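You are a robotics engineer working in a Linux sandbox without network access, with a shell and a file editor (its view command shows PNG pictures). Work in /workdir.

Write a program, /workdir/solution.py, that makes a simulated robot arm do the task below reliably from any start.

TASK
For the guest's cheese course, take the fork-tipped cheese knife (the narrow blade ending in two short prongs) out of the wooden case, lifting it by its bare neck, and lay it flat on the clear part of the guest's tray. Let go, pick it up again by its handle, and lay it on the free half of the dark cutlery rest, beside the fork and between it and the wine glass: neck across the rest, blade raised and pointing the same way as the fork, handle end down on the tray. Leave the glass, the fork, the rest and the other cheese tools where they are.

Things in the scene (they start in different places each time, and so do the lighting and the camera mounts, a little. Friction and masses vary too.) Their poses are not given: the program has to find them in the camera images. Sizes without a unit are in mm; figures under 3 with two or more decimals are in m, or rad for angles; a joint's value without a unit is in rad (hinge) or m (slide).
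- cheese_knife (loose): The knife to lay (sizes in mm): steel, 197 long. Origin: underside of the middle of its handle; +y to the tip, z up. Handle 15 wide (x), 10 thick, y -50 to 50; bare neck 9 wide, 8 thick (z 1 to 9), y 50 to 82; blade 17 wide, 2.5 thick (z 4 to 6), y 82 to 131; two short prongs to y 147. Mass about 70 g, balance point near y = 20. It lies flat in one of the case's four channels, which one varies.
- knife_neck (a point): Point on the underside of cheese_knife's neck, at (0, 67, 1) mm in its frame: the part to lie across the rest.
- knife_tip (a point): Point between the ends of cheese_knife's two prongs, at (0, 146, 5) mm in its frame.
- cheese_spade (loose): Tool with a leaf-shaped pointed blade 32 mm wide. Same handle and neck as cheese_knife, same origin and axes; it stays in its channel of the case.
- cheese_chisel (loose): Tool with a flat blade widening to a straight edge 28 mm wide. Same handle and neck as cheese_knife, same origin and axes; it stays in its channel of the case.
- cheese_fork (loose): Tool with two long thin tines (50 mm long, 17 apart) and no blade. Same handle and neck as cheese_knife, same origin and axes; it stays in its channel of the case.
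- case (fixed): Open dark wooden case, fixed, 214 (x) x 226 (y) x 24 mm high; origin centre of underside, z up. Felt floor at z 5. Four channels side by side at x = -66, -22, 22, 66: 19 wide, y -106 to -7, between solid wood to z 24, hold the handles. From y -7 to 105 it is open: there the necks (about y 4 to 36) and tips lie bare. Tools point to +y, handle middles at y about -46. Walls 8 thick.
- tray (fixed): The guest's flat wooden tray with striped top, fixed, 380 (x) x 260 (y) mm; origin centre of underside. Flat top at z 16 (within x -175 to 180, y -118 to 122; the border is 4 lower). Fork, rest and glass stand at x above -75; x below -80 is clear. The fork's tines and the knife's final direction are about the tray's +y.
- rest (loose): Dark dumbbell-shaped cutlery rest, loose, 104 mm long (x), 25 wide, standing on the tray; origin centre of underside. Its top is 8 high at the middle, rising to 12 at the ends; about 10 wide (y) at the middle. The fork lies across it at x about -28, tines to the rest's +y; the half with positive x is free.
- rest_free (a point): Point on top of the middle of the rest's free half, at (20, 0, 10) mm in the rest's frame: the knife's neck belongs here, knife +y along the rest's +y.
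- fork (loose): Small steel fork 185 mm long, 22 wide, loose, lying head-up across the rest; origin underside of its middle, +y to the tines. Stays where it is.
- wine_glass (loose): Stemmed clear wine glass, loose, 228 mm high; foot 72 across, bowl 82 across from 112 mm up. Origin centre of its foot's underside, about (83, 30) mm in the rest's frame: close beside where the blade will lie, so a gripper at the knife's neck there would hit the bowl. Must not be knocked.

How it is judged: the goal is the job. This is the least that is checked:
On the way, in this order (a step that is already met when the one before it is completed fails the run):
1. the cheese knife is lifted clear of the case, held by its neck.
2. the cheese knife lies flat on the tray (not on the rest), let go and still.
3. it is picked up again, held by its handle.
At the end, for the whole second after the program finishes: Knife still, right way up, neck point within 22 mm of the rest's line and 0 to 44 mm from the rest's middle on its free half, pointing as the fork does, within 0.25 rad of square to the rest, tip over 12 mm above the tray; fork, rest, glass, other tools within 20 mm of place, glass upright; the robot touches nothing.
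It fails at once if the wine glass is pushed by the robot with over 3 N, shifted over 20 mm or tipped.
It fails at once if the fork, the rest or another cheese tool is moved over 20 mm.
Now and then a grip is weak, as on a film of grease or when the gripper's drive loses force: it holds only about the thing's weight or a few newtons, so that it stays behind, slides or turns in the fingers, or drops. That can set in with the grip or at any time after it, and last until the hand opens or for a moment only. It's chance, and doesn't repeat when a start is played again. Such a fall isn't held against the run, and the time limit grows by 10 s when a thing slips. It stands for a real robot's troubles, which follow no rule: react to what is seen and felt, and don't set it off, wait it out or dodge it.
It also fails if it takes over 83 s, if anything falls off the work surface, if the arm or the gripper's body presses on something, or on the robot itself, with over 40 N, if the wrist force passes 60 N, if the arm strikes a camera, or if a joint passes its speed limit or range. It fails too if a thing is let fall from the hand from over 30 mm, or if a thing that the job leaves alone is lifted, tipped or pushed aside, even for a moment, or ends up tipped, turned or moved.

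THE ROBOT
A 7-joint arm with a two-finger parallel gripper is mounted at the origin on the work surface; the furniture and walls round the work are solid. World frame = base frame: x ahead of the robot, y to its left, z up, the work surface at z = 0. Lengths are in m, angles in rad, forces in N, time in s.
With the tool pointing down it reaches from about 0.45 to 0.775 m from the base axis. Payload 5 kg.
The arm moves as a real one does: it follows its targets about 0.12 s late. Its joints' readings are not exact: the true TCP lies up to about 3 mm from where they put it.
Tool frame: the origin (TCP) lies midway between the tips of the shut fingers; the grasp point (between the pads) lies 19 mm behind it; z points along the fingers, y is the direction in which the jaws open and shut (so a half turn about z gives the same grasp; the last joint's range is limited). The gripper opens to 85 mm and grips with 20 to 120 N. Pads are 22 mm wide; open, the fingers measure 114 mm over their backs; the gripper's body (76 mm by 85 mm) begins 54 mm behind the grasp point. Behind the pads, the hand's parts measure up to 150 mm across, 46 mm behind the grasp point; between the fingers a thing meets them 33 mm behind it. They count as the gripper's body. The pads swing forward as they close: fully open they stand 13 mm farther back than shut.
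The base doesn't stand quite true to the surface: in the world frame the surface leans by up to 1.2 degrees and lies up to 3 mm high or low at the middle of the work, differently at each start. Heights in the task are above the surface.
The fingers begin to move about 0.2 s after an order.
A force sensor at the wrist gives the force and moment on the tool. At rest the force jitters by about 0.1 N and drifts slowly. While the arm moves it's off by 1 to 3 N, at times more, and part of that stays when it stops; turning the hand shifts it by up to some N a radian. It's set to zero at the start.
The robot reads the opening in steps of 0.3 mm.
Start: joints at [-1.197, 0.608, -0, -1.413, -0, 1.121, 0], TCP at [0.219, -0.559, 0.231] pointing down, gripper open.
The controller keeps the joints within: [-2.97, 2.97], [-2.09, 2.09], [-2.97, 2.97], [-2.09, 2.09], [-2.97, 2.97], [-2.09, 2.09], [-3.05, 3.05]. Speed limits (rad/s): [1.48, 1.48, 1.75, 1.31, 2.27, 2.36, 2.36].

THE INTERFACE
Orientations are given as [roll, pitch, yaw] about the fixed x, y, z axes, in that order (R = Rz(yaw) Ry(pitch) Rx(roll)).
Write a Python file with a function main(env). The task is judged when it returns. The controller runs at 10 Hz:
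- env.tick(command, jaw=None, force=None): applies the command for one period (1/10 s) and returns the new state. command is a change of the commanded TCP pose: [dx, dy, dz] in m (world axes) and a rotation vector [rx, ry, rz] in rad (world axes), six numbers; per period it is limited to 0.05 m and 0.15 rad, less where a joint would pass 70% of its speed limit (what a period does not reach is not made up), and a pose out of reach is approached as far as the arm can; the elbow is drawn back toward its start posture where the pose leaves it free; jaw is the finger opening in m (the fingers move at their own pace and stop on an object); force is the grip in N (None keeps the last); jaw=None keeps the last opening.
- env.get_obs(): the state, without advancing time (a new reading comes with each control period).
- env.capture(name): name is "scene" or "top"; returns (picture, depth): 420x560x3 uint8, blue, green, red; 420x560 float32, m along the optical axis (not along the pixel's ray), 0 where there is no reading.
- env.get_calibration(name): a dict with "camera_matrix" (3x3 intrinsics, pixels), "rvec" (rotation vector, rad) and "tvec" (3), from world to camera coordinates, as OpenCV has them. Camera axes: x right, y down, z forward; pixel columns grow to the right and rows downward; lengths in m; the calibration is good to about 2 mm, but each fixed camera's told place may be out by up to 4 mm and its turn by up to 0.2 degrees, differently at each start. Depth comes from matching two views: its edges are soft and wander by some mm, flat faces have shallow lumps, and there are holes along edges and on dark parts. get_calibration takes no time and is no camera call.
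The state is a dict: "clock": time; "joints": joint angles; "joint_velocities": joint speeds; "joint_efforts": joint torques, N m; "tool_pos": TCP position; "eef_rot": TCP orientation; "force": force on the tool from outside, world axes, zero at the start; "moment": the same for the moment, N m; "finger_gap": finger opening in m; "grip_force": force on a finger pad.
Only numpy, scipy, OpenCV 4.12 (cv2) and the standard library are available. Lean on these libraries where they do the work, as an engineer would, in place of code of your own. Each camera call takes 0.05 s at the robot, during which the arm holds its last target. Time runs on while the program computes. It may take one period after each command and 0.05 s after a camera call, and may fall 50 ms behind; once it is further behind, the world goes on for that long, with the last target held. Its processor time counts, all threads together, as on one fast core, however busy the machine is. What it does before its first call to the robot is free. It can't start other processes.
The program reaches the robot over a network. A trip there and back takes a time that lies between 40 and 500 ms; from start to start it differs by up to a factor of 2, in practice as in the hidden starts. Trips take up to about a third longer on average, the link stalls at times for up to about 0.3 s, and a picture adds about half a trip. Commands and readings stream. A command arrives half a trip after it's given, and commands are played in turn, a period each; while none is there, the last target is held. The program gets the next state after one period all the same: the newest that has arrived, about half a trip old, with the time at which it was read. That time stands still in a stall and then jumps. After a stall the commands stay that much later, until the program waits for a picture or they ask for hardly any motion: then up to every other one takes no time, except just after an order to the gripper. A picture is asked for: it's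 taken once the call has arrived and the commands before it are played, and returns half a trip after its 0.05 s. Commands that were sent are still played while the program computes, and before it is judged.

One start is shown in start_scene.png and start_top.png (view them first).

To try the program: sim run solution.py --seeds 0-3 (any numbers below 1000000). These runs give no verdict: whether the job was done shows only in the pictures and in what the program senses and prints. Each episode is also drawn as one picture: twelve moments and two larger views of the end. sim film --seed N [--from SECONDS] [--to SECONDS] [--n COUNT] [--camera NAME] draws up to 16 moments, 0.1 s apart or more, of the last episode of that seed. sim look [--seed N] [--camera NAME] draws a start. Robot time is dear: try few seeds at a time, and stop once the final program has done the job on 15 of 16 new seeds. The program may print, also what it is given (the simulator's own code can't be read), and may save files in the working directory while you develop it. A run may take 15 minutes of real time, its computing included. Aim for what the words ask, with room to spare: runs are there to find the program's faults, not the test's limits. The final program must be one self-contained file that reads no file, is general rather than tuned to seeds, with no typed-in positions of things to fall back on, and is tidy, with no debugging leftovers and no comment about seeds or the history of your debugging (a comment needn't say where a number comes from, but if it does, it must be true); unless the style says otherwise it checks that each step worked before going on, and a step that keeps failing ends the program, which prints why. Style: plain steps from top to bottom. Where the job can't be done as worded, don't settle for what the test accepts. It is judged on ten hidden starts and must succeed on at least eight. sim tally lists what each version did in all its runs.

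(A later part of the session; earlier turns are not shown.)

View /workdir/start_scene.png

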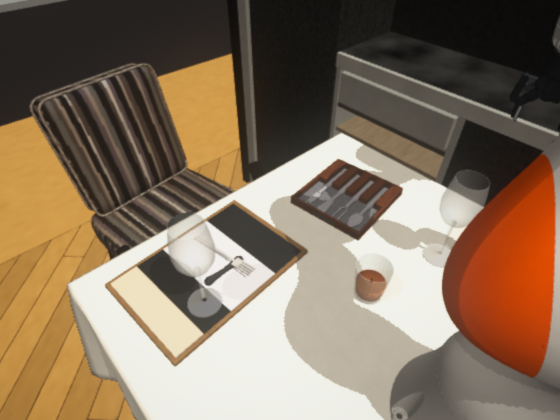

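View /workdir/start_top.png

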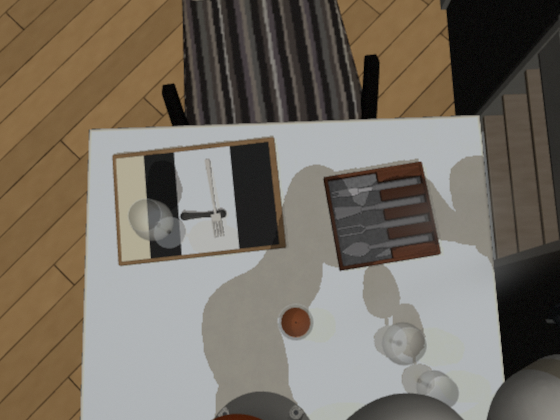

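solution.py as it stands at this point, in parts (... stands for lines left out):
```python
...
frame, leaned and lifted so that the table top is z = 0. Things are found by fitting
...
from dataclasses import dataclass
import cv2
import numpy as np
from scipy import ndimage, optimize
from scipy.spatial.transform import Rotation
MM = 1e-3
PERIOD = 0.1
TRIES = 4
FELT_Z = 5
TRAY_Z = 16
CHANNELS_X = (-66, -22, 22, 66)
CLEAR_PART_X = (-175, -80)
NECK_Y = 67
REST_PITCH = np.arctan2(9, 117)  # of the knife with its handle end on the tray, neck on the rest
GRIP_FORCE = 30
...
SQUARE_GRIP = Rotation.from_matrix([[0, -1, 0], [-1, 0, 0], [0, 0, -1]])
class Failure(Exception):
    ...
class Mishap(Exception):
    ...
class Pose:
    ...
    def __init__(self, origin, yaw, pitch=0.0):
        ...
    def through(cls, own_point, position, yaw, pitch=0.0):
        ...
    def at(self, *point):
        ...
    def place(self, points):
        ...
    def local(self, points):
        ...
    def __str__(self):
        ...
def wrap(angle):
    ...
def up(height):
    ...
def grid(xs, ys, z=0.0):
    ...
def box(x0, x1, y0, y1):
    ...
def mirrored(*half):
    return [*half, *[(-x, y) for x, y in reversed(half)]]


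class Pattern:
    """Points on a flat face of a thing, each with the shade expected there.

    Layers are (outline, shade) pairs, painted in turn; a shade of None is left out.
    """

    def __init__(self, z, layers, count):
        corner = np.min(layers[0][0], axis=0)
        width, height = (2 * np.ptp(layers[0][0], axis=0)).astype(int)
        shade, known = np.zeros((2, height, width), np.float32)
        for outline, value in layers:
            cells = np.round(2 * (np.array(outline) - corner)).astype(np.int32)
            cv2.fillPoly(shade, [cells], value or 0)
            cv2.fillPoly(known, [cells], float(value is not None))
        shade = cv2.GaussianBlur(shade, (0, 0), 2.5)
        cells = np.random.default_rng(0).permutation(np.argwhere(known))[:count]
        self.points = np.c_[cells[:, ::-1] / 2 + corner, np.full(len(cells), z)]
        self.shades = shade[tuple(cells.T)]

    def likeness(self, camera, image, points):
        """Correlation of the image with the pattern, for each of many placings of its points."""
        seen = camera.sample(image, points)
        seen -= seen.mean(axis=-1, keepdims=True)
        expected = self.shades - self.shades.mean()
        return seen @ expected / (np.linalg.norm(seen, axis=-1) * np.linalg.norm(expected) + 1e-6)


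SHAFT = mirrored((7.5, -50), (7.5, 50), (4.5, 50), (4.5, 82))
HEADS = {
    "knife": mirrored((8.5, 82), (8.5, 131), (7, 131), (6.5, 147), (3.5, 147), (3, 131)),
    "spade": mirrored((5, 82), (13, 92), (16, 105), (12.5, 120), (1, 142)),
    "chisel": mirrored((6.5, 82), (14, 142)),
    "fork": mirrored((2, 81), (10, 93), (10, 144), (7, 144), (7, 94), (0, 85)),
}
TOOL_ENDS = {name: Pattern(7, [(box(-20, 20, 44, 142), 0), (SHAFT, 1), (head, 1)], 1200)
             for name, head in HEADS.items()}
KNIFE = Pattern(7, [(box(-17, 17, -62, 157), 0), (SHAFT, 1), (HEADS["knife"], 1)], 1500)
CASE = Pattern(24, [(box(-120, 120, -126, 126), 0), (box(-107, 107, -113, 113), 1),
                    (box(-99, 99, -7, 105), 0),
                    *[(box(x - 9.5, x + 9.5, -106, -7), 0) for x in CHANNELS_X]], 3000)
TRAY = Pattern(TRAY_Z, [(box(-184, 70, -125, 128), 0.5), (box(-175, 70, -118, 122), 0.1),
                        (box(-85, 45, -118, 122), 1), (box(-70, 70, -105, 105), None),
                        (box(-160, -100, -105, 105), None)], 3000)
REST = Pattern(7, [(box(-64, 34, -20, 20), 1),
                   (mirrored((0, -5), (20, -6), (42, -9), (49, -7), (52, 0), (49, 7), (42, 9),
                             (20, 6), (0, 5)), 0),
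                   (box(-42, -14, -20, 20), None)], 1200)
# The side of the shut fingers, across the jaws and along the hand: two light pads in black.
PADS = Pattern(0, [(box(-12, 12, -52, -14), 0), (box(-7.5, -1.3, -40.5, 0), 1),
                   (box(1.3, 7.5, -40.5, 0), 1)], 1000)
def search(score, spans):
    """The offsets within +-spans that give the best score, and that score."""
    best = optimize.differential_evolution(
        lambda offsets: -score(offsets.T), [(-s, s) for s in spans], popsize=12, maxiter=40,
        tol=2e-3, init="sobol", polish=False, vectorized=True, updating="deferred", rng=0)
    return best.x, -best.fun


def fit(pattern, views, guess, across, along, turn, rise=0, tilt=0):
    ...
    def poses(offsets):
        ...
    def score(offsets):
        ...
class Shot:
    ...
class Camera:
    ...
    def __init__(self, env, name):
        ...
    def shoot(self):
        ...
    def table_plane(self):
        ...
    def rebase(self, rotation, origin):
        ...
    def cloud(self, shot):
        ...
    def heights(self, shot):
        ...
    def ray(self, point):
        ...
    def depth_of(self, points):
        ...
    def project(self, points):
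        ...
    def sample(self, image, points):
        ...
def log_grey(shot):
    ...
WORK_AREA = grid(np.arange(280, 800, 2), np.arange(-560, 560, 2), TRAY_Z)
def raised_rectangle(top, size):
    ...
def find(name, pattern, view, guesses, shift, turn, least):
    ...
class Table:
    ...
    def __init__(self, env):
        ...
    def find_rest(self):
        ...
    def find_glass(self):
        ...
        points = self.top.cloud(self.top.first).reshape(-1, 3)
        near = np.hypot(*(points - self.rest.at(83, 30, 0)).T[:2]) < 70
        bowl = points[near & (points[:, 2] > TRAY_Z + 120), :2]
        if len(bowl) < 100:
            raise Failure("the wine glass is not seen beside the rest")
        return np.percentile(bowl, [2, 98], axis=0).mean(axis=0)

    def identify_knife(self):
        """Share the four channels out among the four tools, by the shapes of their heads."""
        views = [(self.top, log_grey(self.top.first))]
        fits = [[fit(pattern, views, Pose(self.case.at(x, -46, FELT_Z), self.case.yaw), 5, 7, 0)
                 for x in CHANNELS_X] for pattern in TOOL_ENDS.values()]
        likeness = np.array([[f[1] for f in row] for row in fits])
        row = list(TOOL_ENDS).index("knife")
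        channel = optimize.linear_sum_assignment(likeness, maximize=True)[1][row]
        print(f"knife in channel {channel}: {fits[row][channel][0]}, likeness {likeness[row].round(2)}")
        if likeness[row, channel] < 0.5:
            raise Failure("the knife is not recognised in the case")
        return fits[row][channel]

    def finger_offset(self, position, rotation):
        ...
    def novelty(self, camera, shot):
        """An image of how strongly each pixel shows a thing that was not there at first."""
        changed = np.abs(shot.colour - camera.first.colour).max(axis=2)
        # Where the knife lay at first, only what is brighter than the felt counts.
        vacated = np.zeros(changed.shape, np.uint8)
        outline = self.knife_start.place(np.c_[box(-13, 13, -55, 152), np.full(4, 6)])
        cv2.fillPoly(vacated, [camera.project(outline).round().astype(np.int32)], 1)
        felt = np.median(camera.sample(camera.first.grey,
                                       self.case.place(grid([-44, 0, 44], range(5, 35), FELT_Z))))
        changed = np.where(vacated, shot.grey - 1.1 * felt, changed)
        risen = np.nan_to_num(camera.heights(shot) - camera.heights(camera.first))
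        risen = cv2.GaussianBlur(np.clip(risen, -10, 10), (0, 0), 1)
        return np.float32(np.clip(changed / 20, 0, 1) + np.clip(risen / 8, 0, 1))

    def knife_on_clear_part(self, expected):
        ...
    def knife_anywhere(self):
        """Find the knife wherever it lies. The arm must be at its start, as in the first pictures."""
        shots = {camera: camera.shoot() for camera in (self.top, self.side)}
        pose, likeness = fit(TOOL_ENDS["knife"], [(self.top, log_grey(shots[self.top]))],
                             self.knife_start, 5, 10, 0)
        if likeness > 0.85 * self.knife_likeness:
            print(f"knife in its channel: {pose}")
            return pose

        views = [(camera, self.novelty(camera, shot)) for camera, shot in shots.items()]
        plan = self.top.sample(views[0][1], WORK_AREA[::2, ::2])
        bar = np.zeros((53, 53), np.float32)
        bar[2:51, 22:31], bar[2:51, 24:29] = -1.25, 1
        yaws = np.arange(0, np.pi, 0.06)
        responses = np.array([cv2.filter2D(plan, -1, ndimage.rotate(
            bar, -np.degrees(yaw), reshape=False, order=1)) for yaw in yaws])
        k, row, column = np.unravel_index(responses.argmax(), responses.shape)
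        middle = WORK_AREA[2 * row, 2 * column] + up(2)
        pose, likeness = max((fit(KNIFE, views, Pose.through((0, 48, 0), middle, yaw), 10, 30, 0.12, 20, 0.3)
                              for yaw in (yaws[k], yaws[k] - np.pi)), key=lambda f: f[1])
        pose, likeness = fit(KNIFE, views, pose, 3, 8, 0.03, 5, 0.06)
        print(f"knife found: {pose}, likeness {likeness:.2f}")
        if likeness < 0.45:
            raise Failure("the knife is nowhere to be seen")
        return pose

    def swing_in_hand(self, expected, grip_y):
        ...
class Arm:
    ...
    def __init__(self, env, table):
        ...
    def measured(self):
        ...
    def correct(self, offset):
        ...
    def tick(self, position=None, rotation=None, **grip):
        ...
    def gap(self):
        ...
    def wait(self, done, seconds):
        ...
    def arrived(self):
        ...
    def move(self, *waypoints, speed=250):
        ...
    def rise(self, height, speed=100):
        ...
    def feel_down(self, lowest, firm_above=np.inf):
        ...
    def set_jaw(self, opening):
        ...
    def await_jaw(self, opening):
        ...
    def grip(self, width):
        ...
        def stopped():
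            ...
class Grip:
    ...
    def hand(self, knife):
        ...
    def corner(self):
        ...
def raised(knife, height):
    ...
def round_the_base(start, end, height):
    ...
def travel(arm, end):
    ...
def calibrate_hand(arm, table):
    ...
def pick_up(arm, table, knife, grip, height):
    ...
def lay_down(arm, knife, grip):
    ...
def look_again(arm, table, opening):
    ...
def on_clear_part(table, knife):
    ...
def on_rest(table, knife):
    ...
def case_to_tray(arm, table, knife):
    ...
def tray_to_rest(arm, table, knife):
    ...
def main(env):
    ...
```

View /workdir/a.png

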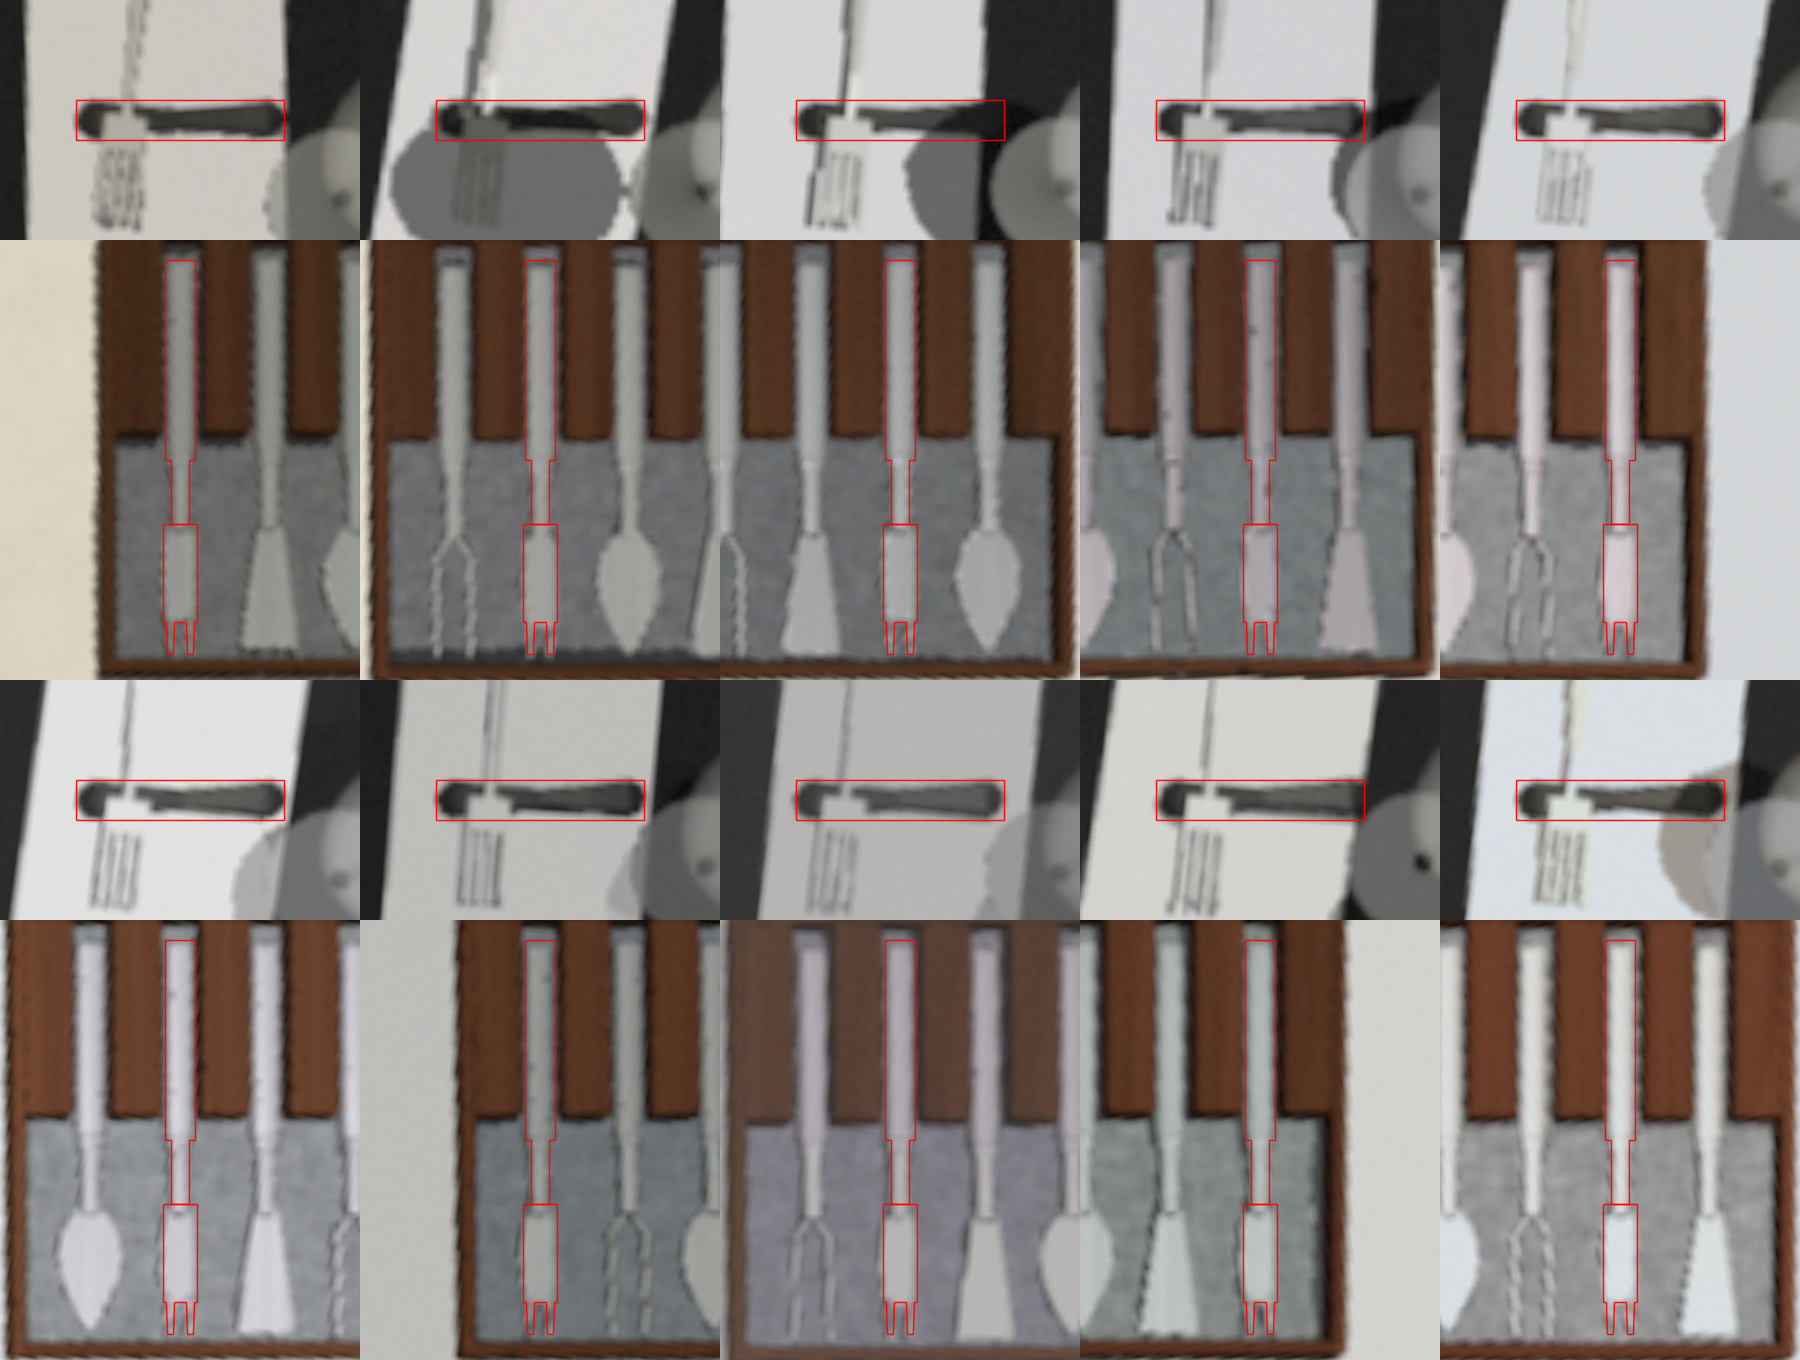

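```bash
cd /workdir; python3 - <<'E'
s=open('solution.py').read()
s=s.replace('''popsize=12, maxiter=40,
        tol=2e-3,''','''popsize=10, maxiter=50,
        tol=3e-4,''')
s=s.replace('''(box(-85, 45, -118, 122), 1), (box(-70, 70, -105, 105), None),
                        (box(-160, -100, -105, 105), None)], 3000)''','''(box(-85, 45, -118, 122), 1), (box(-75, 35, -108, 112), None),
                        (box(35, 70, -40, 112), None), (box(-165, -95, -108, 112), None)], 3000)''')
s=s.replace('''        views = [(self.top, log_grey(self.top.first))]
        fits =''','''        views = [(self.top, self.above_felt(self.top, self.top.first))]
        fits =''')
s=s.replace('''[(self.top, log_grey(shots[self.top]))],
                             self.knife_start''','''[(self.top, self.above_felt(self.top, shots[self.top]))],
                             self.knife_start''')
s=s.replace('''    def identify_knife(self):''','''    def above_felt(self, camera, shot):
        """How much brighter each pixel is than the case's felt; wood and shadows give nought."""
        between_tools = self.case.place(grid([-44, 0, 44], range(5, 35), FELT_Z))
        return np.maximum(shot.grey - np.median(camera.sample(camera.first.grey, between_tools)), 0)

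    def identify_knife(self):''')
s=s.replace('''        felt = np.median(camera.sample(camera.first.grey,
                                       self.case.place(grid([-44, 0, 44], range(5, 35), FELT_Z))))
        changed = np.where(vacated, shot.grey - 1.1 * felt, changed)''','''        changed = np.where(vacated, self.above_felt(camera, shot) - 8, changed)''')
s=s.replace('mirrored((8.5, 82), (8.5, 131),','mirrored((5, 82), (8.5, 85), (8.5, 131),')
open('solution.py','w').write(s)
E
OMP_NUM_THREADS=1 OPENBLAS_NUM_THREADS=1 python3 off.py | grep -v "^rest\|^case"
cat > rec.txt <<'E'


# ---- development recorder
import pickle as _p, os as _os, builtins as _b
_main = main
class _Rec:
    def __init__(s, env): s.env=env; s.d={'caps':[], 'ticks':[], 'cal':{}}; s.o=None; s.hook=None
    def get_obs(s): return s.env.get_obs()
    def get_calibration(s,n): s.d['cal'][n]=s.env.get_calibration(n); return s.d['cal'][n]
    def capture(s,n):
        r=s.env.capture(n); s.d['caps'].append((n,r,s.env.get_obs())); return r
    def tick(s,c,**k):
        k=_hook(s,c,k)
        s.o=s.env.tick(c,**k); s.d['ticks'].append((c,k,s.o)); return s.o
def _hook(s,c,k): return k
def main(env):
    global print
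    r=_Rec(env)
    def print(*a): _b.print('%5.1f'%env.get_obs()['clock'],*a)
    try: _main(r)
    finally:
        tag='%d'%(abs(r.d['cal']['top']['tvec'][0])*1e6); _b.print('tag',tag)
        _p.dump(r.d,open('data/r%s.pkl'%tag,'wb'))
E
cat solution.py rec.txt > dev.py; sim run dev.py --seeds 0-1
```

```text
data/c0.pkl
tray: [526.1 158.3   0. ] yaw 1.614 pitch 0.000, likeness 0.97
tray from the side: [531.1 154.3   0. ] yaw 1.615 pitch 0.000, likeness 0.93
knife in channel 0: [ 453.7 -323.8    5. ] yaw 0.226 pitch 0.000, likeness [0.92 0.82 0.73 0.51]
cpu 1.2920691499999999 glass [81. 40.  0.] rest [-9. 23. 16.] 0.00605939698054736 [-65.3 -48.9   5. ]
data/c1.pkl
tray: [557.5 147.    0. ] yaw 1.656 pitch 0.000, likeness 0.97
tray from the side: [552.3 149.8   0. ] yaw 1.657 pitch 0.000, likeness 0.92
knife in channel 1: [ 468.1 -350.8    5. ] yaw -0.202 pitch 0.000, likeness [0.57 0.94 0.76 0.84]
cpu 1.047472666 glass [83. 36.  0.] rest [-12.  34.  16.] -0.16938638546720197 [-21.  -47.2   5. ]
data/c2.pkl
tray: [543.7 141.    0. ] yaw 1.544 pitch 0.000, likeness 0.97
tray from the side: [535.  140.5   0. ] yaw 1.543 pitch 0.000, likeness 0.90
knife in channel 2: [ 531.4 -364.4    5. ] yaw -0.243 pitch 0.000, likeness [0.57 0.84 0.95 0.77]
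cpu 1.048859326 glass [81. 36.  0.] rest [ 4. 40. 16.] -0.044722690950397714 [ 24.4 -48.6   5. ]
data/c3.pkl
tray: [517.7 124.2   0. ] yaw 1.589 pitch 0.000, likeness 0.97
tray from the side: [518.1 128.3   0. ] yaw 1.588 pitch 0.000, likeness 0.94
knife in channel 2: [ 509.3 -362.2    5. ] yaw 0.042 pitch 0.000, likeness [0.71 0.48 0.91 0.81]
cpu 0.9781004519999996 glass [79. 39.  0.] rest [-12.  35.  16.] -0.04729095367010627 [ 22.8 -46.9   5. ]
data/f1998768.pkl
tray: [551.8 117.1   0. ] yaw 1.641 pitch 0.000, likeness 0.98
tray from the side: [554.8 118.3   0. ] yaw 1.648 pitch 0.000, likeness 0.95
knife in channel 3: [ 586.9 -332.2    5. ] yaw -0.109 pitch 0.000, likeness [0.81 0.7  0.51 0.9 ]
cpu 1.0418099220000006 glass [80. 34.  0.] rest [-19.  38.  16.] -0.17882095713584256 [ 67.3 -49.7   5. ]
fingers seen off by [-1.1 -1.1 -4. ], likeness 0.90
data/f1999169.pkl
tray: [536.3 120.9   0. ] yaw 1.564 pitch 0.000, likeness 0.98
tray from the side: [536.6 121.7   0. ] yaw 1.571 pitch 0.000, likeness 0.94
knife in channel 1: [ 501.  -337.1    5. ] yaw -0.214 pitch 0.000, likeness [0.73 0.89 0.82 0.48]
cpu 1.0673266309999994 glass [80. 40.  0.] rest [-11.  39.  16.] -0.14502845962419308 [-19.6 -47.7   5. ]
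fingers seen off by [-4.2 -0.  -4.1], likeness 0.94
data/f2000385.pkl
tray: [537.6 117.2   0. ] yaw 1.575 pitch 0.000, likeness 0.98
tray from the side: [532.  118.5   0. ] yaw 1.571 pitch 0.000, likeness 0.92
knife in channel 0: [ 447.6 -307.8    5. ] yaw -0.133 pitch 0.000, likeness [0.89 0.5  0.7  0.81]
cpu 0.9815981350000005 glass [81. 33.  0.] rest [-12.  39.  16.] -0.0799010921597465 [-64.7 -47.8   5. ]
fingers seen off by [ 1.6 -0.6 -2.7], likeness 0.94
data/f2000502.pkl
tray: [511.7 133.4   0. ] yaw 1.579 pitch 0.000, likeness 0.97
tray from the side: [513.7 135.5   0. ] yaw 1.579 pitch 0.000, likeness 0.96
knife in channel 1: [ 489.6 -356.3    5. ] yaw -0.060 pitch 0.000, likeness [0.51 0.9  0.81 0.74]
cpu 0.9213600209999999 glass [80. 37.  0.] rest [-21.  37.  16.] -0.09430108449804542 [-20.4 -49.5   5. ]
fingers seen off by [ 1.1 -2.4 -4.8], likeness 0.86
data/f2012841.pkl
tray: [565.2 155.7   0. ] yaw 1.651 pitch 0.000, likeness 0.98
tray from the side: [555.2 157.3   0. ] yaw 1.654 pitch 0.000, likeness 0.91
knife in channel 3: [ 609.7 -347.9    5. ] yaw 0.139 pitch 0.000, likeness [0.5  0.73 0.82 0.9 ]
cpu 0.9135594539999996 glass [82. 32.  0.] rest [-5. 30. 16.] -0.1598633584842386 [ 67.6 -49.    5. ]
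fingers seen off by [ 5.6  0.3 -4.4], likeness 0.80
data/f2014292.pkl
tray: [520.7 125.2   0. ] yaw 1.503 pitch 0.000, likeness 0.98
tray from the side: [525.2 126.7   0. ] yaw 1.507 pitch 0.000, likeness 0.92
knife in channel 2: [ 525.4 -310.3    5. ] yaw 0.142 pitch 0.000, likeness [0.74 0.51 0.92 0.82]
cpu 0.9658082720000003 glass [79. 35.  0.] rest [-14.  25.  16.] -0.083915983718297 [ 22.  -49.4   5. ]
fingers seen off by [-2.  -2.1 -0.6], likeness 0.95
seed 0: ran (54.16 s, 1.85 s of it while the program computed)
  peaks (forces smoothed over 0.04 s; joint_speed as a share of its limit): {'wrist_N': 21.93, 'joint_speed': 0.53}
  printed:
      1.0 tray: [543.7 141.    0. ] yaw 1.544 pitch 0.000, likeness 0.97
      1.1 tray from the side: [535.1 140.5   0. ] yaw 1.543 pitch 0.000, likeness 0.90
      1.2 case: [ 519.4 -311.3    0. ] yaw -0.243 pitch 0.000, likeness 0.98
      1.4 rest: [503.7 146.   16. ] yaw 1.500 pitch 0.000, likeness 0.87
      1.8 knife in channel 2: [ 531.4 -364.4    5. ] yaw -0.243 pitch 0.000, likeness [0.57 0.84 0.95 0.77]
      5.2 fingers seen off by [ 3.6 -2.1 -5.5], likeness 0.94
     13.1 DBG ground None
     14.0 gripped 7.8 mm with 34 N
     15.8 knife in hand: swing 0.00, agreement 17
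     25.0 DBG landed -1.0
     29.2 knife on the tray: [584.3  13.7  16. ] yaw 1.555 pitch 0.000, likeness 0.89
     29.2 DBG laid [1.4 2.1 0. ] 0.01
     35.3 DBG ground None
     36.3 gripped 13.8 mm with 32 N
     38.2 knife in hand: swing -0.02, agreement 29
     44.6 DBG landed -0.4
     52.7 knife found: [570.2 160.8  19.8] yaw 1.495 pitch 0.063, likeness 0.86
     52.7 neck at (19.8, 1.6) on the rest, turned -0.00
     52.7 done: the knife lies on the rest
    tag 59396
seed 1: ran (50.99 s, 1.93 s of it while the program computed)
  peaks (forces smoothed over 0.04 s; joint_speed as a share of its limit): {'wrist_N': 19.64, 'joint_speed': 0.53}
  printed:
      0.9 tray: [526.1 158.3   0. ] yaw 1.614 pitch 0.000, likeness 0.97
      1.0 tray from the side: [531.2 154.2   0. ] yaw 1.615 pitch 0.000, likeness 0.93
      1.1 case: [ 506.4 -261.6    0. ] yaw 0.226 pitch 0.000, likeness 0.96
      1.2 rest: [503.7 148.3  16. ] yaw 1.620 pitch 0.000, likeness 0.98
      1.7 knife in channel 0: [ 453.7 -323.8    5. ] yaw 0.226 pitch 0.000, likeness [0.92 0.82 0.73 0.51]
      5.0 fingers seen off by [-3.5  3.8 -3.5], likeness 0.96
     11.6 DBG ground -2.5
     13.1 gripped 7.8 mm with 34 N
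     14.9 knife in hand: swing 0.02, agreement 13
     24.2 DBG landed -3.5
     27.7 knife on the tray: [578.7  32.1  16. ] yaw 1.620 pitch 0.000, likeness 0.86
     27.7 DBG laid [-0.9 -1.   0. ] 0.006
     32.9 DBG ground None
     33.8 gripped 13.8 mm with 35 N
     35.6 knife in hand: swing -0.02, agreement 29
     41.7 DBG landed -0.5
     49.6 knife found: [567.1 169.3  19.2] yaw 1.616 pitch 0.052, likeness 0.81
     49.6 neck at (18.2, 2.6) on the rest, turned -0.00
     49.6 done: the knife lies on the rest
    tag 67429
seed 0 drawn, picture: /workdir/pics/film_15_0.png
seed 1 drawn, picture: /workdir/pics/film_15_1.png
2 run
```

View /workdir/pics/film_15_0.png

```bash
cd /workdir; cat > log.py <<'E'
import pickle,sys,numpy as np
np.set_printoptions(precision=3,suppress=True,linewidth=200)
d=pickle.load(open(f'data/r{sys.argv[1]}.pkl','rb'))
for c,k,o in d['ticks']:
    if float(sys.argv[2])<=o['clock']<=float(sys.argv[3]): print('%.2f'%o['clock'],(o['tool_pos']*1000).round(1),o['force'].round(1),o['moment'],round(o['finger_gap']*1000,1),round(o['grip_force'],1),k or '')
E
python3 log.py 59396 8 27; sim film --seed 0 --from 38 --to 47 --n 9 --camera scene
```

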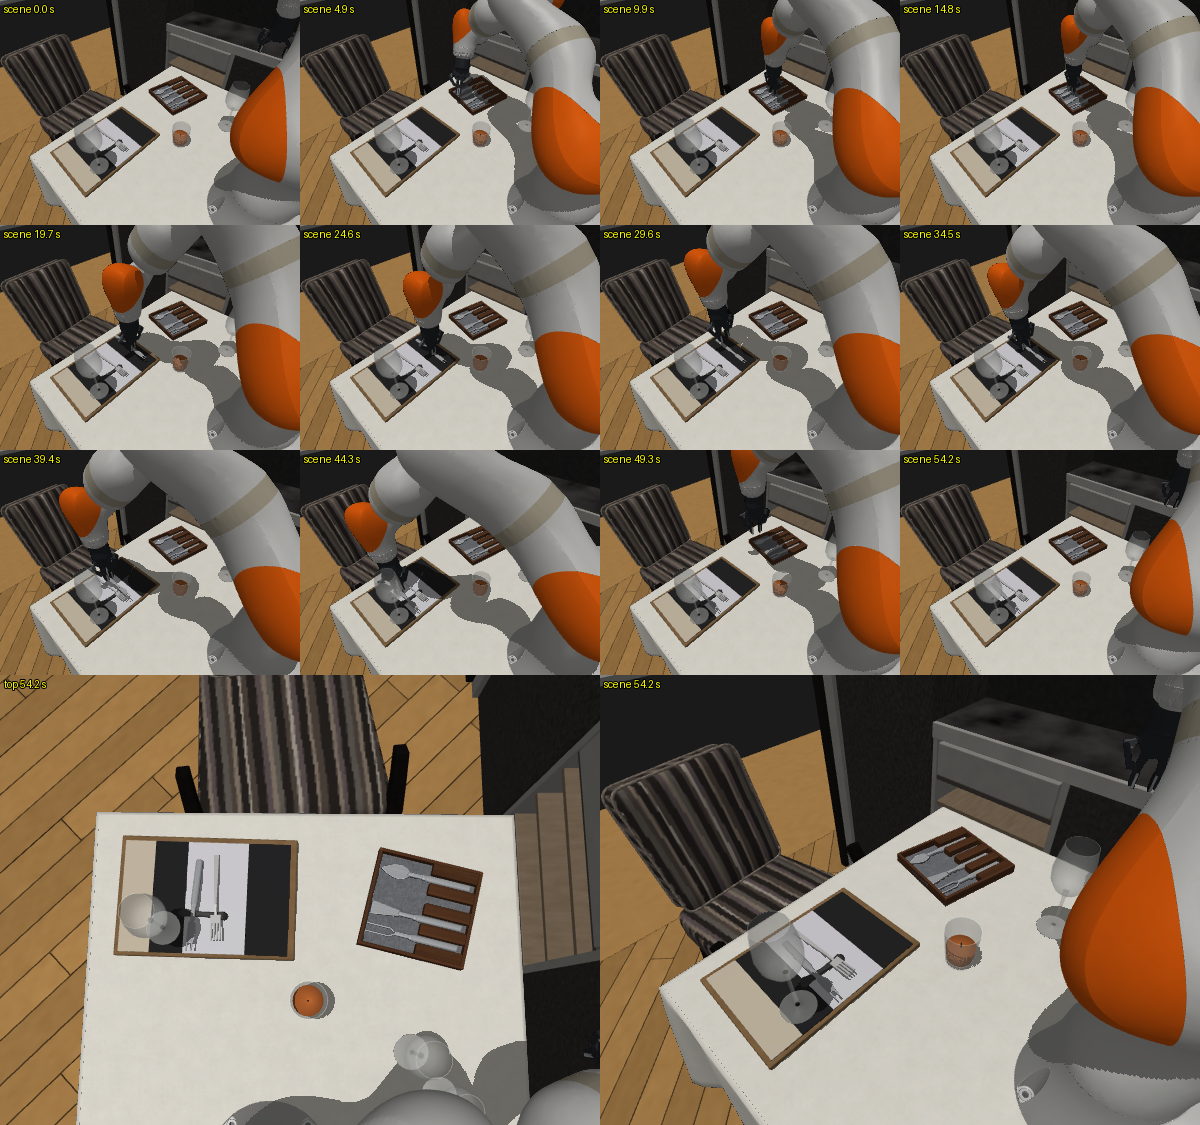

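```text
8.08 [ 543.9 -298.9   49.5] [0.5 0.2 0.4] [-0.011 -0.016 -0.01 ] 21.9 0.0 
8.17 [ 543.9 -298.9   45.7] [-0.1 -0.2  0.5] [-0.019 -0.014 -0.008] 21.9 0.0 
8.28 [ 543.9 -298.8   39.2] [ 0.5 -0.1  0.3] [-0.025 -0.016  0.   ] 21.9 0.0 
8.37 [ 543.9 -298.7   33. ] [ 0.1 -0.7 -0. ] [-0.014 -0.019 -0.005] 21.9 0.0 
8.48 [ 543.8 -298.6   25.3] [ 0.3 -0.3  0.4] [-0.03  -0.014 -0.01 ] 21.9 0.0 
8.54 [ 543.8 -298.6   21.9] [ 0.4 -0.  -0.4] [-0.018 -0.017  0.002] 21.9 0.0 
8.67 [ 543.7 -298.5   16.5] [ 0.3 -0.4 -0.5] [-0.019 -0.011  0.002] 21.9 0.0 
8.78 [ 543.7 -298.4   14. ] [ 0.9 -0.2 -0.2] [-0.02  -0.014 -0.001] 21.9 0.0 
8.88 [ 543.8 -298.4   13.2] [ 0.3 -0.2 -0.2] [-0.021 -0.021  0.   ] 21.9 0.0 
8.96 [ 543.8 -298.4   13. ] [ 0.4 -0.2  0.2] [-0.019 -0.015 -0.001] 21.9 0.0 
9.07 [ 543.8 -298.5   13. ] [ 0.3 -0.2  0. ] [-0.024 -0.01   0.004] 21.9 0.0 
9.16 [ 543.8 -298.5   13. ] [ 0.4 -0.1  0.1] [-0.031 -0.016 -0.01 ] 21.9 0.0 
9.27 [ 543.8 -298.5   12.9] [ 0.5 -0.1  0.2] [-0.015 -0.012  0.002] 21.9 0.0 
9.38 [ 543.8 -298.4   12.5] [ 0.5 -0.   0.1] [-0.02  -0.019  0.002] 21.9 0.0 
9.45 [ 543.8 -298.4   12.3] [ 0.3 -0.1  0.1] [-0.023 -0.015  0.001] 21.9 0.0 
9.56 [ 543.8 -298.4   12.1] [ 0.5 -0.   0.1] [-0.021 -0.009  0.008] 21.9 0.0 
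9.68 [ 543.8 -298.4   12. ] [ 0.3 -0.3  0.1] [-0.028 -0.016 -0.003] 21.9 0.0 
9.78 [ 543.8 -298.4   11.8] [ 0.3 -0.3  0.2] [-0.028 -0.026  0.004] 21.9 0.0 
9.88 [ 543.8 -298.4   11.5] [ 0.4 -0.4  0.1] [-0.012 -0.014  0.008] 21.9 0.0 
9.97 [ 543.8 -298.4   11.3] [ 0.2 -0.3  0.3] [-0.023 -0.012  0.002] 21.9 0.0 
10.07 [ 543.8 -298.4   11.1] [ 0.2 -0.2  0.3] [-0.025 -0.01  -0.001] 21.9 0.0 
10.16 [ 543.8 -298.4   11. ] [ 0.4 -0.1  0.2] [-0.03  -0.007 -0.001] 21.9 0.0 
10.28 [ 543.8 -298.4   10.8] [ 0.5 -0.2  0.2] [-0.021 -0.014  0.001] 21.9 0.0 
10.38 [ 543.8 -298.4   10.5] [ 0.4 -0.3  0.3] [-0.013 -0.008  0.001] 21.9 0.0 
10.45 [ 543.8 -298.4   10.3] [ 0.3 -0.1  0.1] [-0.023 -0.011 -0.001] 21.9 0.0 
10.57 [ 543.8 -298.4   10.1] [ 0.2 -0.2  0.3] [-0.022 -0.019  0.003] 21.9 0.0 
10.68 [ 543.8 -298.4   10. ] [ 0.4 -0.1  0.3] [-0.023 -0.023 -0.001] 21.9 0.0 
10.78 [ 543.8 -298.4    9.8] [ 0.3 -0.1  0.3] [-0.017 -0.017  0.003] 21.9 0.0 
10.88 [ 543.8 -298.4    9.5] [ 0.3 -0.1  0.4] [-0.014 -0.009 -0.004] 21.9 0.0 
10.97 [ 543.8 -298.4    9.4] [ 0.3 -0.   0.2] [-0.012 -0.019 -0.003] 21.9 0.0 
11.07 [ 543.8 -298.4    9.1] [ 0.2 -0.1 -0. ] [-0.02  -0.021 -0.   ] 21.9 0.0 
11.16 [ 543.8 -298.4    9. ] [ 0.1 -0.1  0.1] [-0.013 -0.012  0.002] 21.9 0.0 
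11.28 [ 543.8 -298.4    8.8] [ 0.1 -0.2  0. ] [-0.018 -0.009  0.006] 21.9 0.0 
11.36 [ 543.8 -298.4    8.6] [ 0.1 -0.1  0.1] [-0.027 -0.012  0.003] 21.9 0.0 
11.47 [ 543.8 -298.4    8.3] [ 0.3 -0.2 -0.2] [-0.02  -0.01  -0.001] 21.9 0.0 
11.57 [ 543.8 -298.4    8.2] [ 0.2 -0.1  0.1] [-0.024 -0.019  0.008] 21.9 0.0 
11.68 [ 543.8 -298.4    8. ] [ 0.2 -0.3  0.1] [-0.015 -0.014  0.003] 21.9 0.0 
11.76 [ 543.8 -298.4    7.8] [ 0.3 -0.1  0.1] [-0.028 -0.009  0.007] 21.9 0.0 
11.87 [ 543.8 -298.4    7.6] [ 0.2 -0.2  0.2] [-0.01  -0.022 -0.003] 21.9 0.0 
11.97 [ 543.8 -298.4    7.4] [ 0.4 -0.   0.1] [-0.024 -0.018  0.003] 21.9 0.0 
12.07 [ 543.8 -298.4    7.2] [ 0.5 -0.  -0. ] [-0.019 -0.024  0.001] 21.9 0.0 
12.18 [ 543.8 -298.4    7. ] [ 0.5 -0.2 -0. ] [-0.019 -0.015  0.001] 21.9 0.0 
12.28 [ 543.8 -298.4    6.8] [ 0.4 -0.1  0. ] [-0.012 -0.007  0.005] 21.9 0.0 
12.36 [ 543.8 -298.4    6.6] [ 0.5 -0.  -0.1] [-0.019 -0.013 -0.002] 21.9 0.0 
12.45 [ 543.8 -298.4    6.4] [ 0.2 -0.1  0.2] [-0.006 -0.009  0.006] 21.9 0.0 
12.57 [ 543.8 -298.4    6.2] [0.4 0.  0.3] [-0.018 -0.017 -0.004] 21.9 0.0 
12.68 [ 543.8 -298.4    6. ] [ 0.4 -0.1  0.1] [-0.024 -0.015 -0.001] 21.9 0.0 
12.78 [ 543.8 -298.4    5.8] [0.4 0.  0.2] [-0.014 -0.02   0.003] 21.9 0.0 
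12.88 [ 543.8 -298.4    5.6] [0.4 0.1 0.2] [-0.016 -0.022 -0.005] 21.9 0.0 
12.97 [ 543.8 -298.4    5.4] [ 0.5 -0.1  0.2] [-0.023 -0.017  0.006] 21.9 0.0 
13.07 [ 543.8 -298.3    5.2] [ 0.6 -0.1 -0. ] [-0.013 -0.015 -0.004] 21.9 0.0 
13.16 [ 543.8 -298.4    5.1] [ 0.5 -0.2  0.2] [-0.012 -0.023  0.009] 21.9 0.0 {'jaw': 0.0, 'force': 30}
13.28 [ 543.8 -298.3    5. ] [ 0.5 -0.1  0. ] [-0.027 -0.018  0.004] 21.9 0.0 
13.36 [ 543.8 -298.3    5. ] [ 0.4 -0.   0.1] [-0.018 -0.025 -0.003] 21.9 0.0 
13.47 [ 543.8 -298.3    5. ] [ 0.5 -0.   0.1] [-0.026 -0.012  0.001] 21.9 0.0 
13.57 [ 543.8 -298.3    5. ] [ 0.5 -0.2  0.1] [-0.018 -0.017 -0.004] 21.4 0.0 
13.68 [ 543.8 -298.4    5. ] [ 2.1 -0.9  2. ] [-0.085  0.055 -0.12 ] 7.8 30.9 
13.78 [ 543.8 -298.4    5. ] [ 0.3 -0.   1.6] [-0.021  0.01  -0.003] 7.8 33.7 
13.88 [ 543.8 -298.4    5. ] [ 0.4 -0.1  1.5] [-0.019  0.011 -0.   ] 7.8 33.7 
13.97 [ 543.8 -298.4    5. ] [ 0.3 -0.1  1.6] [-0.022  0.009 -0.002] 7.8 33.7 
14.05 [ 543.8 -298.4    5. ] [0.2 0.  1.6] [-0.019  0.005  0.001] 7.8 33.7 
14.18 [ 543.8 -298.4    5. ] [0.3 0.  1.5] [-0.016  0.007  0.01 ] 7.8 33.7 
14.28 [ 543.8 -298.4    5. ] [ 0.4 -0.1  1.6] [-0.018  0.018  0.   ] 7.8 33.7 
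14.34 [ 543.8 -298.4    5.1] [ 0.3 -0.3  0.8] [-0.051 -0.006  0.004] 7.8 33.7 
14.47 [ 543.7 -298.3    6.1] [ 0.4 -0.2 -0.8] [ 0.001 -0.029 -0.001] 7.8 33.5 
14.57 [ 543.7 -298.4    8.3] [ 0.3 -0.3 -0.9] [ 0.009 -0.012  0.001] 7.8 33.5 
14.68 [ 543.7 -298.4   12.5] [ 0.2  0.  -1.1] [ 0.011 -0.014 -0.011] 7.8 33.5 
14.74 [ 543.7 -298.4   15.4] [ 0.3 -0.3 -1.2] [ 0.006 -0.025  0.001] 7.8 33.5 
14.88 [ 543.8 -298.6   23. ] [ 0.4 -0.5 -1.3] [ 0.005 -0.024 -0.009] 7.8 33.5 
14.97 [ 543.8 -298.6   28.4] [ 0.1 -0.1 -0.5] [ 0.007 -0.021 -0.004] 7.8 33.5 
15.07 [ 543.9 -298.7   33.7] [ 0.2  0.  -0.2] [ 0.003 -0.015 -0.009] 7.8 33.5 
15.18 [ 543.9 -298.8   38.3] [ 0.3  0.2 -0.5] [ 0.017 -0.03   0.005] 7.8 33.5 
15.28 [ 543.9 -298.8   40.5] [ 0.5 -0.2 -0.6] [ 0.003 -0.021 -0.003] 7.8 33.5 
15.38 [ 543.9 -298.8   41.6] [ 0.5 -0.3 -0.7] [ 0.013 -0.019 -0.01 ] 7.8 33.5 
15.93 [ 543.8 -298.8   42. ] [ 0.3 -0.1 -1. ] [ 0.004 -0.016 -0.   ] 7.8 33.5 
16.02 [ 543.8 -298.8   42. ] [ 0.4 -0.3 -0.9] [ 0.011 -0.014  0.001] 7.8 33.5 
16.12 [ 543.8 -298.8   42. ] [ 0.3 -0.2 -1. ] [ 0.008 -0.019 -0.007] 7.8 33.5 
16.23 [ 543.7 -297.6   42. ] [ 0.4 -1.  -0.9] [-0.048 -0.025  0.008] 7.8 33.5 
16.32 [ 543.4 -293.8   42. ] [ 0.6 -0.4 -0.6] [-0.001 -0.017 -0.004] 7.8 33.5 
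16.40 [ 542.9 -288.6   42.1] [-0.3 -1.7 -0.5] [-0.056 -0.027  0.005] 7.8 33.5 
16.52 [ 542.  -277.6   42.2] [ 0.2 -1.2 -0.4] [-0.091 -0.03  -0.001] 7.8 33.5 
16.62 [ 540.9 -263.6   42.4] [ 0.2 -1.3 -1.2] [-0.039 -0.014 -0.001] 7.8 33.4 
16.73 [ 539.2 -243.4   42.7] [ 0.5  0.6 -0.5] [ 0.01  -0.025  0.004] 7.8 33.4 
16.83 [ 537.7 -225.5   42.9] [ 0.5  0.1 -0.5] [ 0.008 -0.011 -0.002] 7.8 33.4 
16.92 [ 536.4 -210.6   43.1] [ 0.3 -0.2 -1.2] [ 0.01  -0.023 -0.003] 7.8 33.4 
17.01 [ 535.  -194.1   43.3] [ 0.5 -0.9 -0.5] [-0.    -0.002 -0.014] 7.8 33.4 
17.13 [ 533.1 -171.7   43.6] [0.2 0.2 0.4] [ 0.006 -0.011 -0.001] 7.8 33.4 
17.23 [ 531.6 -153.8   43.9] [ 0.6 -0.6 -0.9] [ 0.009 -0.009  0.005] 7.8 33.4 
17.32 [ 530.2 -137.3   44.1] [-0.3  0.2 -0.8] [ 0.006 -0.009 -0.005] 7.8 33.4 
17.43 [ 528.5 -117.9   44.3] [-0.2 -0.3 -1.6] [ 0.014 -0.003 -0.001] 7.8 33.5 
17.53 [ 526.9 -100.    44.6] [ 0.6  0.6 -2.2] [ 0.008  0.    -0.007] 7.8 33.5 
17.61 [525.8 -86.5  44.7] [ 0.4  0.8 -1. ] [ 0.013 -0.001 -0.006] 7.8 33.5 
17.73 [524.  -65.6  45. ] [-0.8 -0.1 -0.9] [ 0.016  0.001 -0.004] 7.8 33.5 
17.84 [522.2 -44.7  45.3] [ 0.4  0.3 -0.5] [ 0.015  0.01  -0.007] 7.8 33.5 
17.93 [520.8 -28.5  45.5] [-0.2  0.8 -0.1] [0.02  0.004 0.002] 7.8 33.5 
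18.04 [519.3 -11.1  45.7] [-0.4  0.4 -0.6] [ 0.034  0.01  -0.001] 7.8 33.5 
18.14 [518.2   1.5  45.9] [-1.3  0.4 -0.7] [ 0.046  0.02  -0.005] 7.8 33.5 
18.23 [517.4   9.3  46. ] [-0.7 -0.1 -1.1] [0.05  0.021 0.006] 7.8 33.5 
18.32 [517.   13.3  46. ] [-0.2  0.9 -0.5] [ 0.045  0.03  -0.003] 7.8 33.5 
18.43 [516.9  15.3  46. ] [-0.7  0.3 -0.3] [0.024 0.021 0.   ] 7.8 33.5 
18.53 [516.8  15.5  46. ] [-0.6 -0.  -0.2] [ 0.004  0.026 -0.002] 7.8 33.5 
18.64 [516.8  15.6  46. ] [-0.7  0.4 -0.8] [-0.005  0.032  0.003] 7.8 33.5 
18.73 [516.8  15.6  46. ] [-0.5  0.1 -0.4] [-0.009  0.036  0.012] 7.8 33.5 
18.84 [516.8  15.6  46. ] [-0.9  0.5 -1. ] [-0.006  0.039 -0.001] 7.8 33.5 
18.91 [516.8  15.6  46. ] [-0.2 -0.2 -0.8] [-0.006  0.038  0.01 ] 7.8 33.5 
19.03 [516.8  15.6  46. ] [-0.9 -0.2 -0.6] [-0.012  0.038  0.011] 7.8 33.5 
19.12 [516.8  15.6  46. ] [-1.1 -0.3 -0.2] [0.001 0.051 0.008] 7.8 33.5 
19.23 [516.8  15.5  46. ] [-1.1 -0.1 -0.2] [-0.024  0.044  0.007] 7.8 33.5 
19.33 [516.8  15.5  46. ] [-1.2 -0.6 -1.3] [-0.029  0.063  0.002] 7.8 33.5 
19.43 [516.9  15.6  46. ] [-0.9 -0.  -0.6] [-0.015  0.05   0.011] 7.8 33.5 
19.52 [516.8  15.5  46. ] [-0.7 -0.5 -0.7] [-0.019  0.062  0.009] 7.8 33.5 
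19.64 [516.8  15.5  46. ] [-0.7  0.  -0.5] [-0.019  0.047  0.013] 7.8 33.5 
19.74 [516.8  15.6  46. ] [-0.8 -0.2 -0.5] [-0.018  0.046  0.009] 7.8 33.5 
19.82 [516.8  15.6  46. ] [-0.8 -0.2 -0.5] [-0.021  0.052  0.001] 7.8 33.5 
19.93 [516.8  15.6  46. ] [-0.7 -0.  -0.8] [-0.021  0.048  0.014] 7.8 33.5 
20.01 [516.8  15.6  46. ] [-0.8 -0.1 -0.6] [-0.022  0.057  0.011] 7.8 33.5 
20.12 [516.9  15.6  45.4] [-0.8 -0.2 -0.3] [-0.017  0.057  0.006] 7.8 33.5 
20.24 [516.9  15.6  43.4] [-1.  -0.4 -0.5] [-0.014  0.055  0.001] 7.8 33.5 
20.32 [516.9  15.6  41.3] [-0.6 -0.2 -0.5] [-0.018  0.056  0.006] 7.8 33.5 
20.43 [516.9  15.7  37.6] [-0.7 -0.2 -0.4] [-0.024  0.043  0.004] 7.8 33.5 
20.51 [516.8  15.7  34.7] [-1.  -0.3 -0.7] [-0.022  0.045  0.007] 7.8 33.5 
20.60 [516.8  15.8  31.4] [-0.4 -0.2 -0.8] [-0.019  0.049  0.001] 7.8 33.5 
20.73 [516.8  15.8  27.9] [-1.  -0.1 -1.1] [-0.012  0.047  0.01 ] 7.8 33.5 
20.83 [516.8  15.8  26.1] [-0.9 -0.3 -0.3] [-0.017  0.056  0.006] 7.8 33.5 
20.93 [516.8  15.8  25.3] [-0.9 -0.3 -0.9] [-0.021  0.062 -0.001] 7.8 33.5 
21.02 [516.8  15.8  25.1] [-0.9 -0.1 -0.7] [-0.022  0.055  0.005] 7.8 33.5 
21.12 [516.8  15.8  25.1] [-0.9 -0.  -0.7] [-0.014  0.052  0.012] 7.8 33.5 
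21.22 [516.8  15.8  25.1] [-0.7 -0.2 -0.6] [-0.02   0.058  0.006] 7.8 33.5 
21.33 [516.8  15.8  24.9] [-0.7 -0.2 -0.6] [-0.019  0.046 -0.001] 7.8 33.5 
21.40 [516.8  15.8  24.7] [-0.8  0.  -0.5] [-0.025  0.056  0.01 ] 7.8 33.5 
21.51 [516.8  15.8  24.3] [-0.9  0.  -0.8] [-0.017  0.064  0.013] 7.8 33.5 
21.63 [516.8  15.8  24.1] [-0.8 -0.2 -0.8] [-0.013  0.055  0.012] 7.8 33.5 
21.72 [516.8  15.8  24. ] [-0.6 -0.1 -0.6] [-0.019  0.055  0.009] 7.8 33.5 
21.82 [516.8  15.8  23.9] [-0.6 -0.1 -0.7] [-0.008  0.055  0.01 ] 7.8 33.5 
21.93 [516.8  15.8  23.6] [-0.7 -0.1 -0.4] [-0.012  0.056  0.011] 7.8 33.5 
22.02 [516.8  15.8  23.3] [-0.8 -0.  -0.6] [-0.017  0.06   0.011] 7.8 33.5 
22.13 [516.8  15.8  23.1] [-0.8 -0.1 -0.6] [-0.016  0.041  0.015] 7.8 33.5 
22.15 [516.8  15.9  23.1] [-1.  -0.  -0.7] [-0.024  0.046  0.01 ] 7.8 33.5 
22.15 [516.8  15.9  23.1] [-1.  -0.  -0.7] [-0.024  0.046  0.01 ] 7.8 33.5 
22.43 [516.8  15.9  22.7] [-0.6  0.  -0.5] [-0.026  0.054  0.003] 7.8 33.5 
22.52 [516.8  15.9  22.6] [-0.8 -0.  -0.6] [-0.007  0.052  0.008] 7.8 33.5 
22.63 [516.8  15.9  22.5] [-0.9 -0.2 -0.6] [-0.024  0.053  0.011] 7.8 33.5 
22.70 [516.8  15.9  22.3] [-0.8 -0.  -0.7] [-0.014  0.056  0.007] 7.8 33.5 
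22.81 [516.8  15.9  22.1] [-0.9 -0.1 -0.7] [-0.015  0.056  0.016] 7.8 33.5 
22.93 [516.8  15.9  22.1] [-0.8  0.1 -0.5] [-0.014  0.048  0.008] 7.8 33.5 
23.02 [516.8  15.9  21.9] [-0.8 -0.1 -0.5] [-0.019  0.057  0.008] 7.8 33.5 
23.10 [516.8  15.9  21.7] [-0.8 -0.1 -0.6] [-0.029  0.056  0.01 ] 7.8 33.5 
23.23 [516.8  15.9  21.5] [-1.   0.  -0.6] [-0.02  0.05  0.01] 7.8 33.5 
23.32 [516.8  15.9  21.4] [-0.8 -0.1 -0.5] [-0.02   0.058  0.01 ] 7.8 33.5 
23.43 [516.8  15.9  21.2] [-0.8 -0.1 -0.5] [-0.015  0.057  0.011] 7.8 33.5 
23.53 [516.8  15.9  21.1] [-0.9  0.  -0.6] [-0.023  0.048  0.   ] 7.8 33.5 
23.63 [516.8  15.9  20.9] [-0.8 -0.3 -0.6] [-0.02   0.059  0.008] 7.8 33.5 
23.74 [516.8  15.9  20.8] [-0.8 -0.2 -0.6] [-0.02   0.05   0.004] 7.8 33.5 
23.81 [516.8  15.9  20.6] [-0.8 -0.2 -0.5] [-0.023  0.055  0.007] 7.8 33.5 
23.92 [516.8  15.9  20.5] [-0.8 -0.3 -0.6] [-0.022  0.059  0.009] 7.8 33.5 
24.03 [516.8  15.9  20.3] [-0.9 -0.4 -0.7] [-0.027  0.047  0.014] 7.8 33.5 
24.06 [516.8  15.9  20.2] [-0.8 -0.3 -0.8] [-0.022  0.048  0.009] 7.8 33.5 
24.06 [516.8  15.9  20.2] [-0.8 -0.3 -0.8] [-0.022  0.048  0.009] 7.8 33.5 
24.33 [516.8  15.9  19.8] [-0.7 -0.4 -0.5] [-0.024  0.055  0.005] 7.8 33.5 
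24.42 [516.8  15.9  19.7] [-0.8 -0.3 -0.5] [-0.028  0.052  0.01 ] 7.8 33.5 
24.52 [516.8  15.9  19.6] [-0.9 -0.3 -0.4] [-0.024  0.056 -0.005] 7.8 33.5 
24.62 [516.8  15.9  19.4] [-0.6 -0.2 -0.4] [-0.02   0.045  0.007] 7.8 33.5 
24.73 [516.8  15.9  19.2] [-1.  -0.2 -0.3] [-0.017  0.05   0.014] 7.8 33.5 
24.82 [516.8  15.9  19.2] [-0.9 -0.1 -0.3] [-0.019  0.04   0.009] 7.8 33.5 
24.92 [516.8  15.9  19.1] [-1.7 -0.2  3.6] [-0.013  0.15   0.003] 7.8 33.9 
25.03 [516.9  15.9  18.9] [-2.3 -0.2  7.6] [-0.017  0.246  0.009] 7.8 34.4 
25.12 [516.9  15.9  18.8] [-2.8 -0.3  9.8] [-0.019  0.299  0.011] 7.8 34.6 {'jaw': 0.022, 'force': 30}
25.23 [516.9  15.9  18.7] [-3.9 -0.4 14.5] [-0.022  0.495  0.012] 7.8 36.1 
25.34 [516.9  15.9  18.6] [-5.7 -0.3 20.8] [-0.032  0.849  0.018] 7.8 39.2 
25.40 [516.9  15.9  18.6] [-6.  -0.5 22. ] [-0.025  0.937  0.015] 7.8 39.8 
25.52 [516.9  15.9  19. ] [-1.1 -0.3  4.2] [-0.007  0.046  0.011] 7.8 34.0 
25.63 [516.8  15.9  19.3] [-0.9 -0.3 -0.4] [-0.019  0.048  0.007] 7.8 33.5 
25.70 [516.8  15.9  19.3] [-1.  -0.3  0.3] [-0.018  0.031  0.002] 10.2 0.0 
25.82 [516.8  15.9  19.4] [-1.  -0.2  0.2] [-0.028  0.029  0.01 ] 21.9 0.0 
25.93 [516.8  15.9  19.4] [-0.8 -0.4  0.3] [-0.029  0.025  0.011] 21.9 0.0 
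26.01 [516.8  15.9  19.4] [-0.8 -0.3  0.2] [-0.016  0.025  0.008] 21.9 0.0 
26.14 [516.8  15.9  19.4] [-0.9 -0.2  0.2] [-0.011  0.025  0.015] 21.9 0.0 
26.23 [516.8  15.9  19.4] [-0.8 -0.3  0.3] [-0.019  0.024  0.014] 21.9 0.0 
26.32 [516.8  15.9  19.4] [-0.9 -0.3  0.1] [-0.017  0.022  0.014] 21.9 0.0 
26.43 [516.8  15.9  20.2] [-0.8 -0.5 -0.5] [-0.022  0.028  0.007] 21.9 0.0 
26.53 [516.8  15.9  22.8] [-0.6 -0.  -1. ] [-0.021  0.027  0.012] 21.9 0.0 
26.62 [516.8  15.8  26.8] [-1.2  0.  -0.4] [-0.027  0.029  0.005] 21.9 0.0 
26.73 [516.8  15.7  34.6] [-1.1 -0.5 -0.4] [-0.029  0.03   0.007] 21.9 0.0 
26.83 [516.9  15.6  44.1] [-1.8 -0.2 -0.1] [-0.03   0.025  0.017] 21.9 0.0 
26.92 [517.   15.5  51.1] [-0.9  0.1  0. ] [-0.024  0.036 -0.001] 21.9 0.0 
26.92 [517.   15.5  51.1] [-0.9  0.1  0. ] [-0.024  0.036 -0.001] 21.9 0.0 
picture: /workdir/pics/part_0_0.png
```

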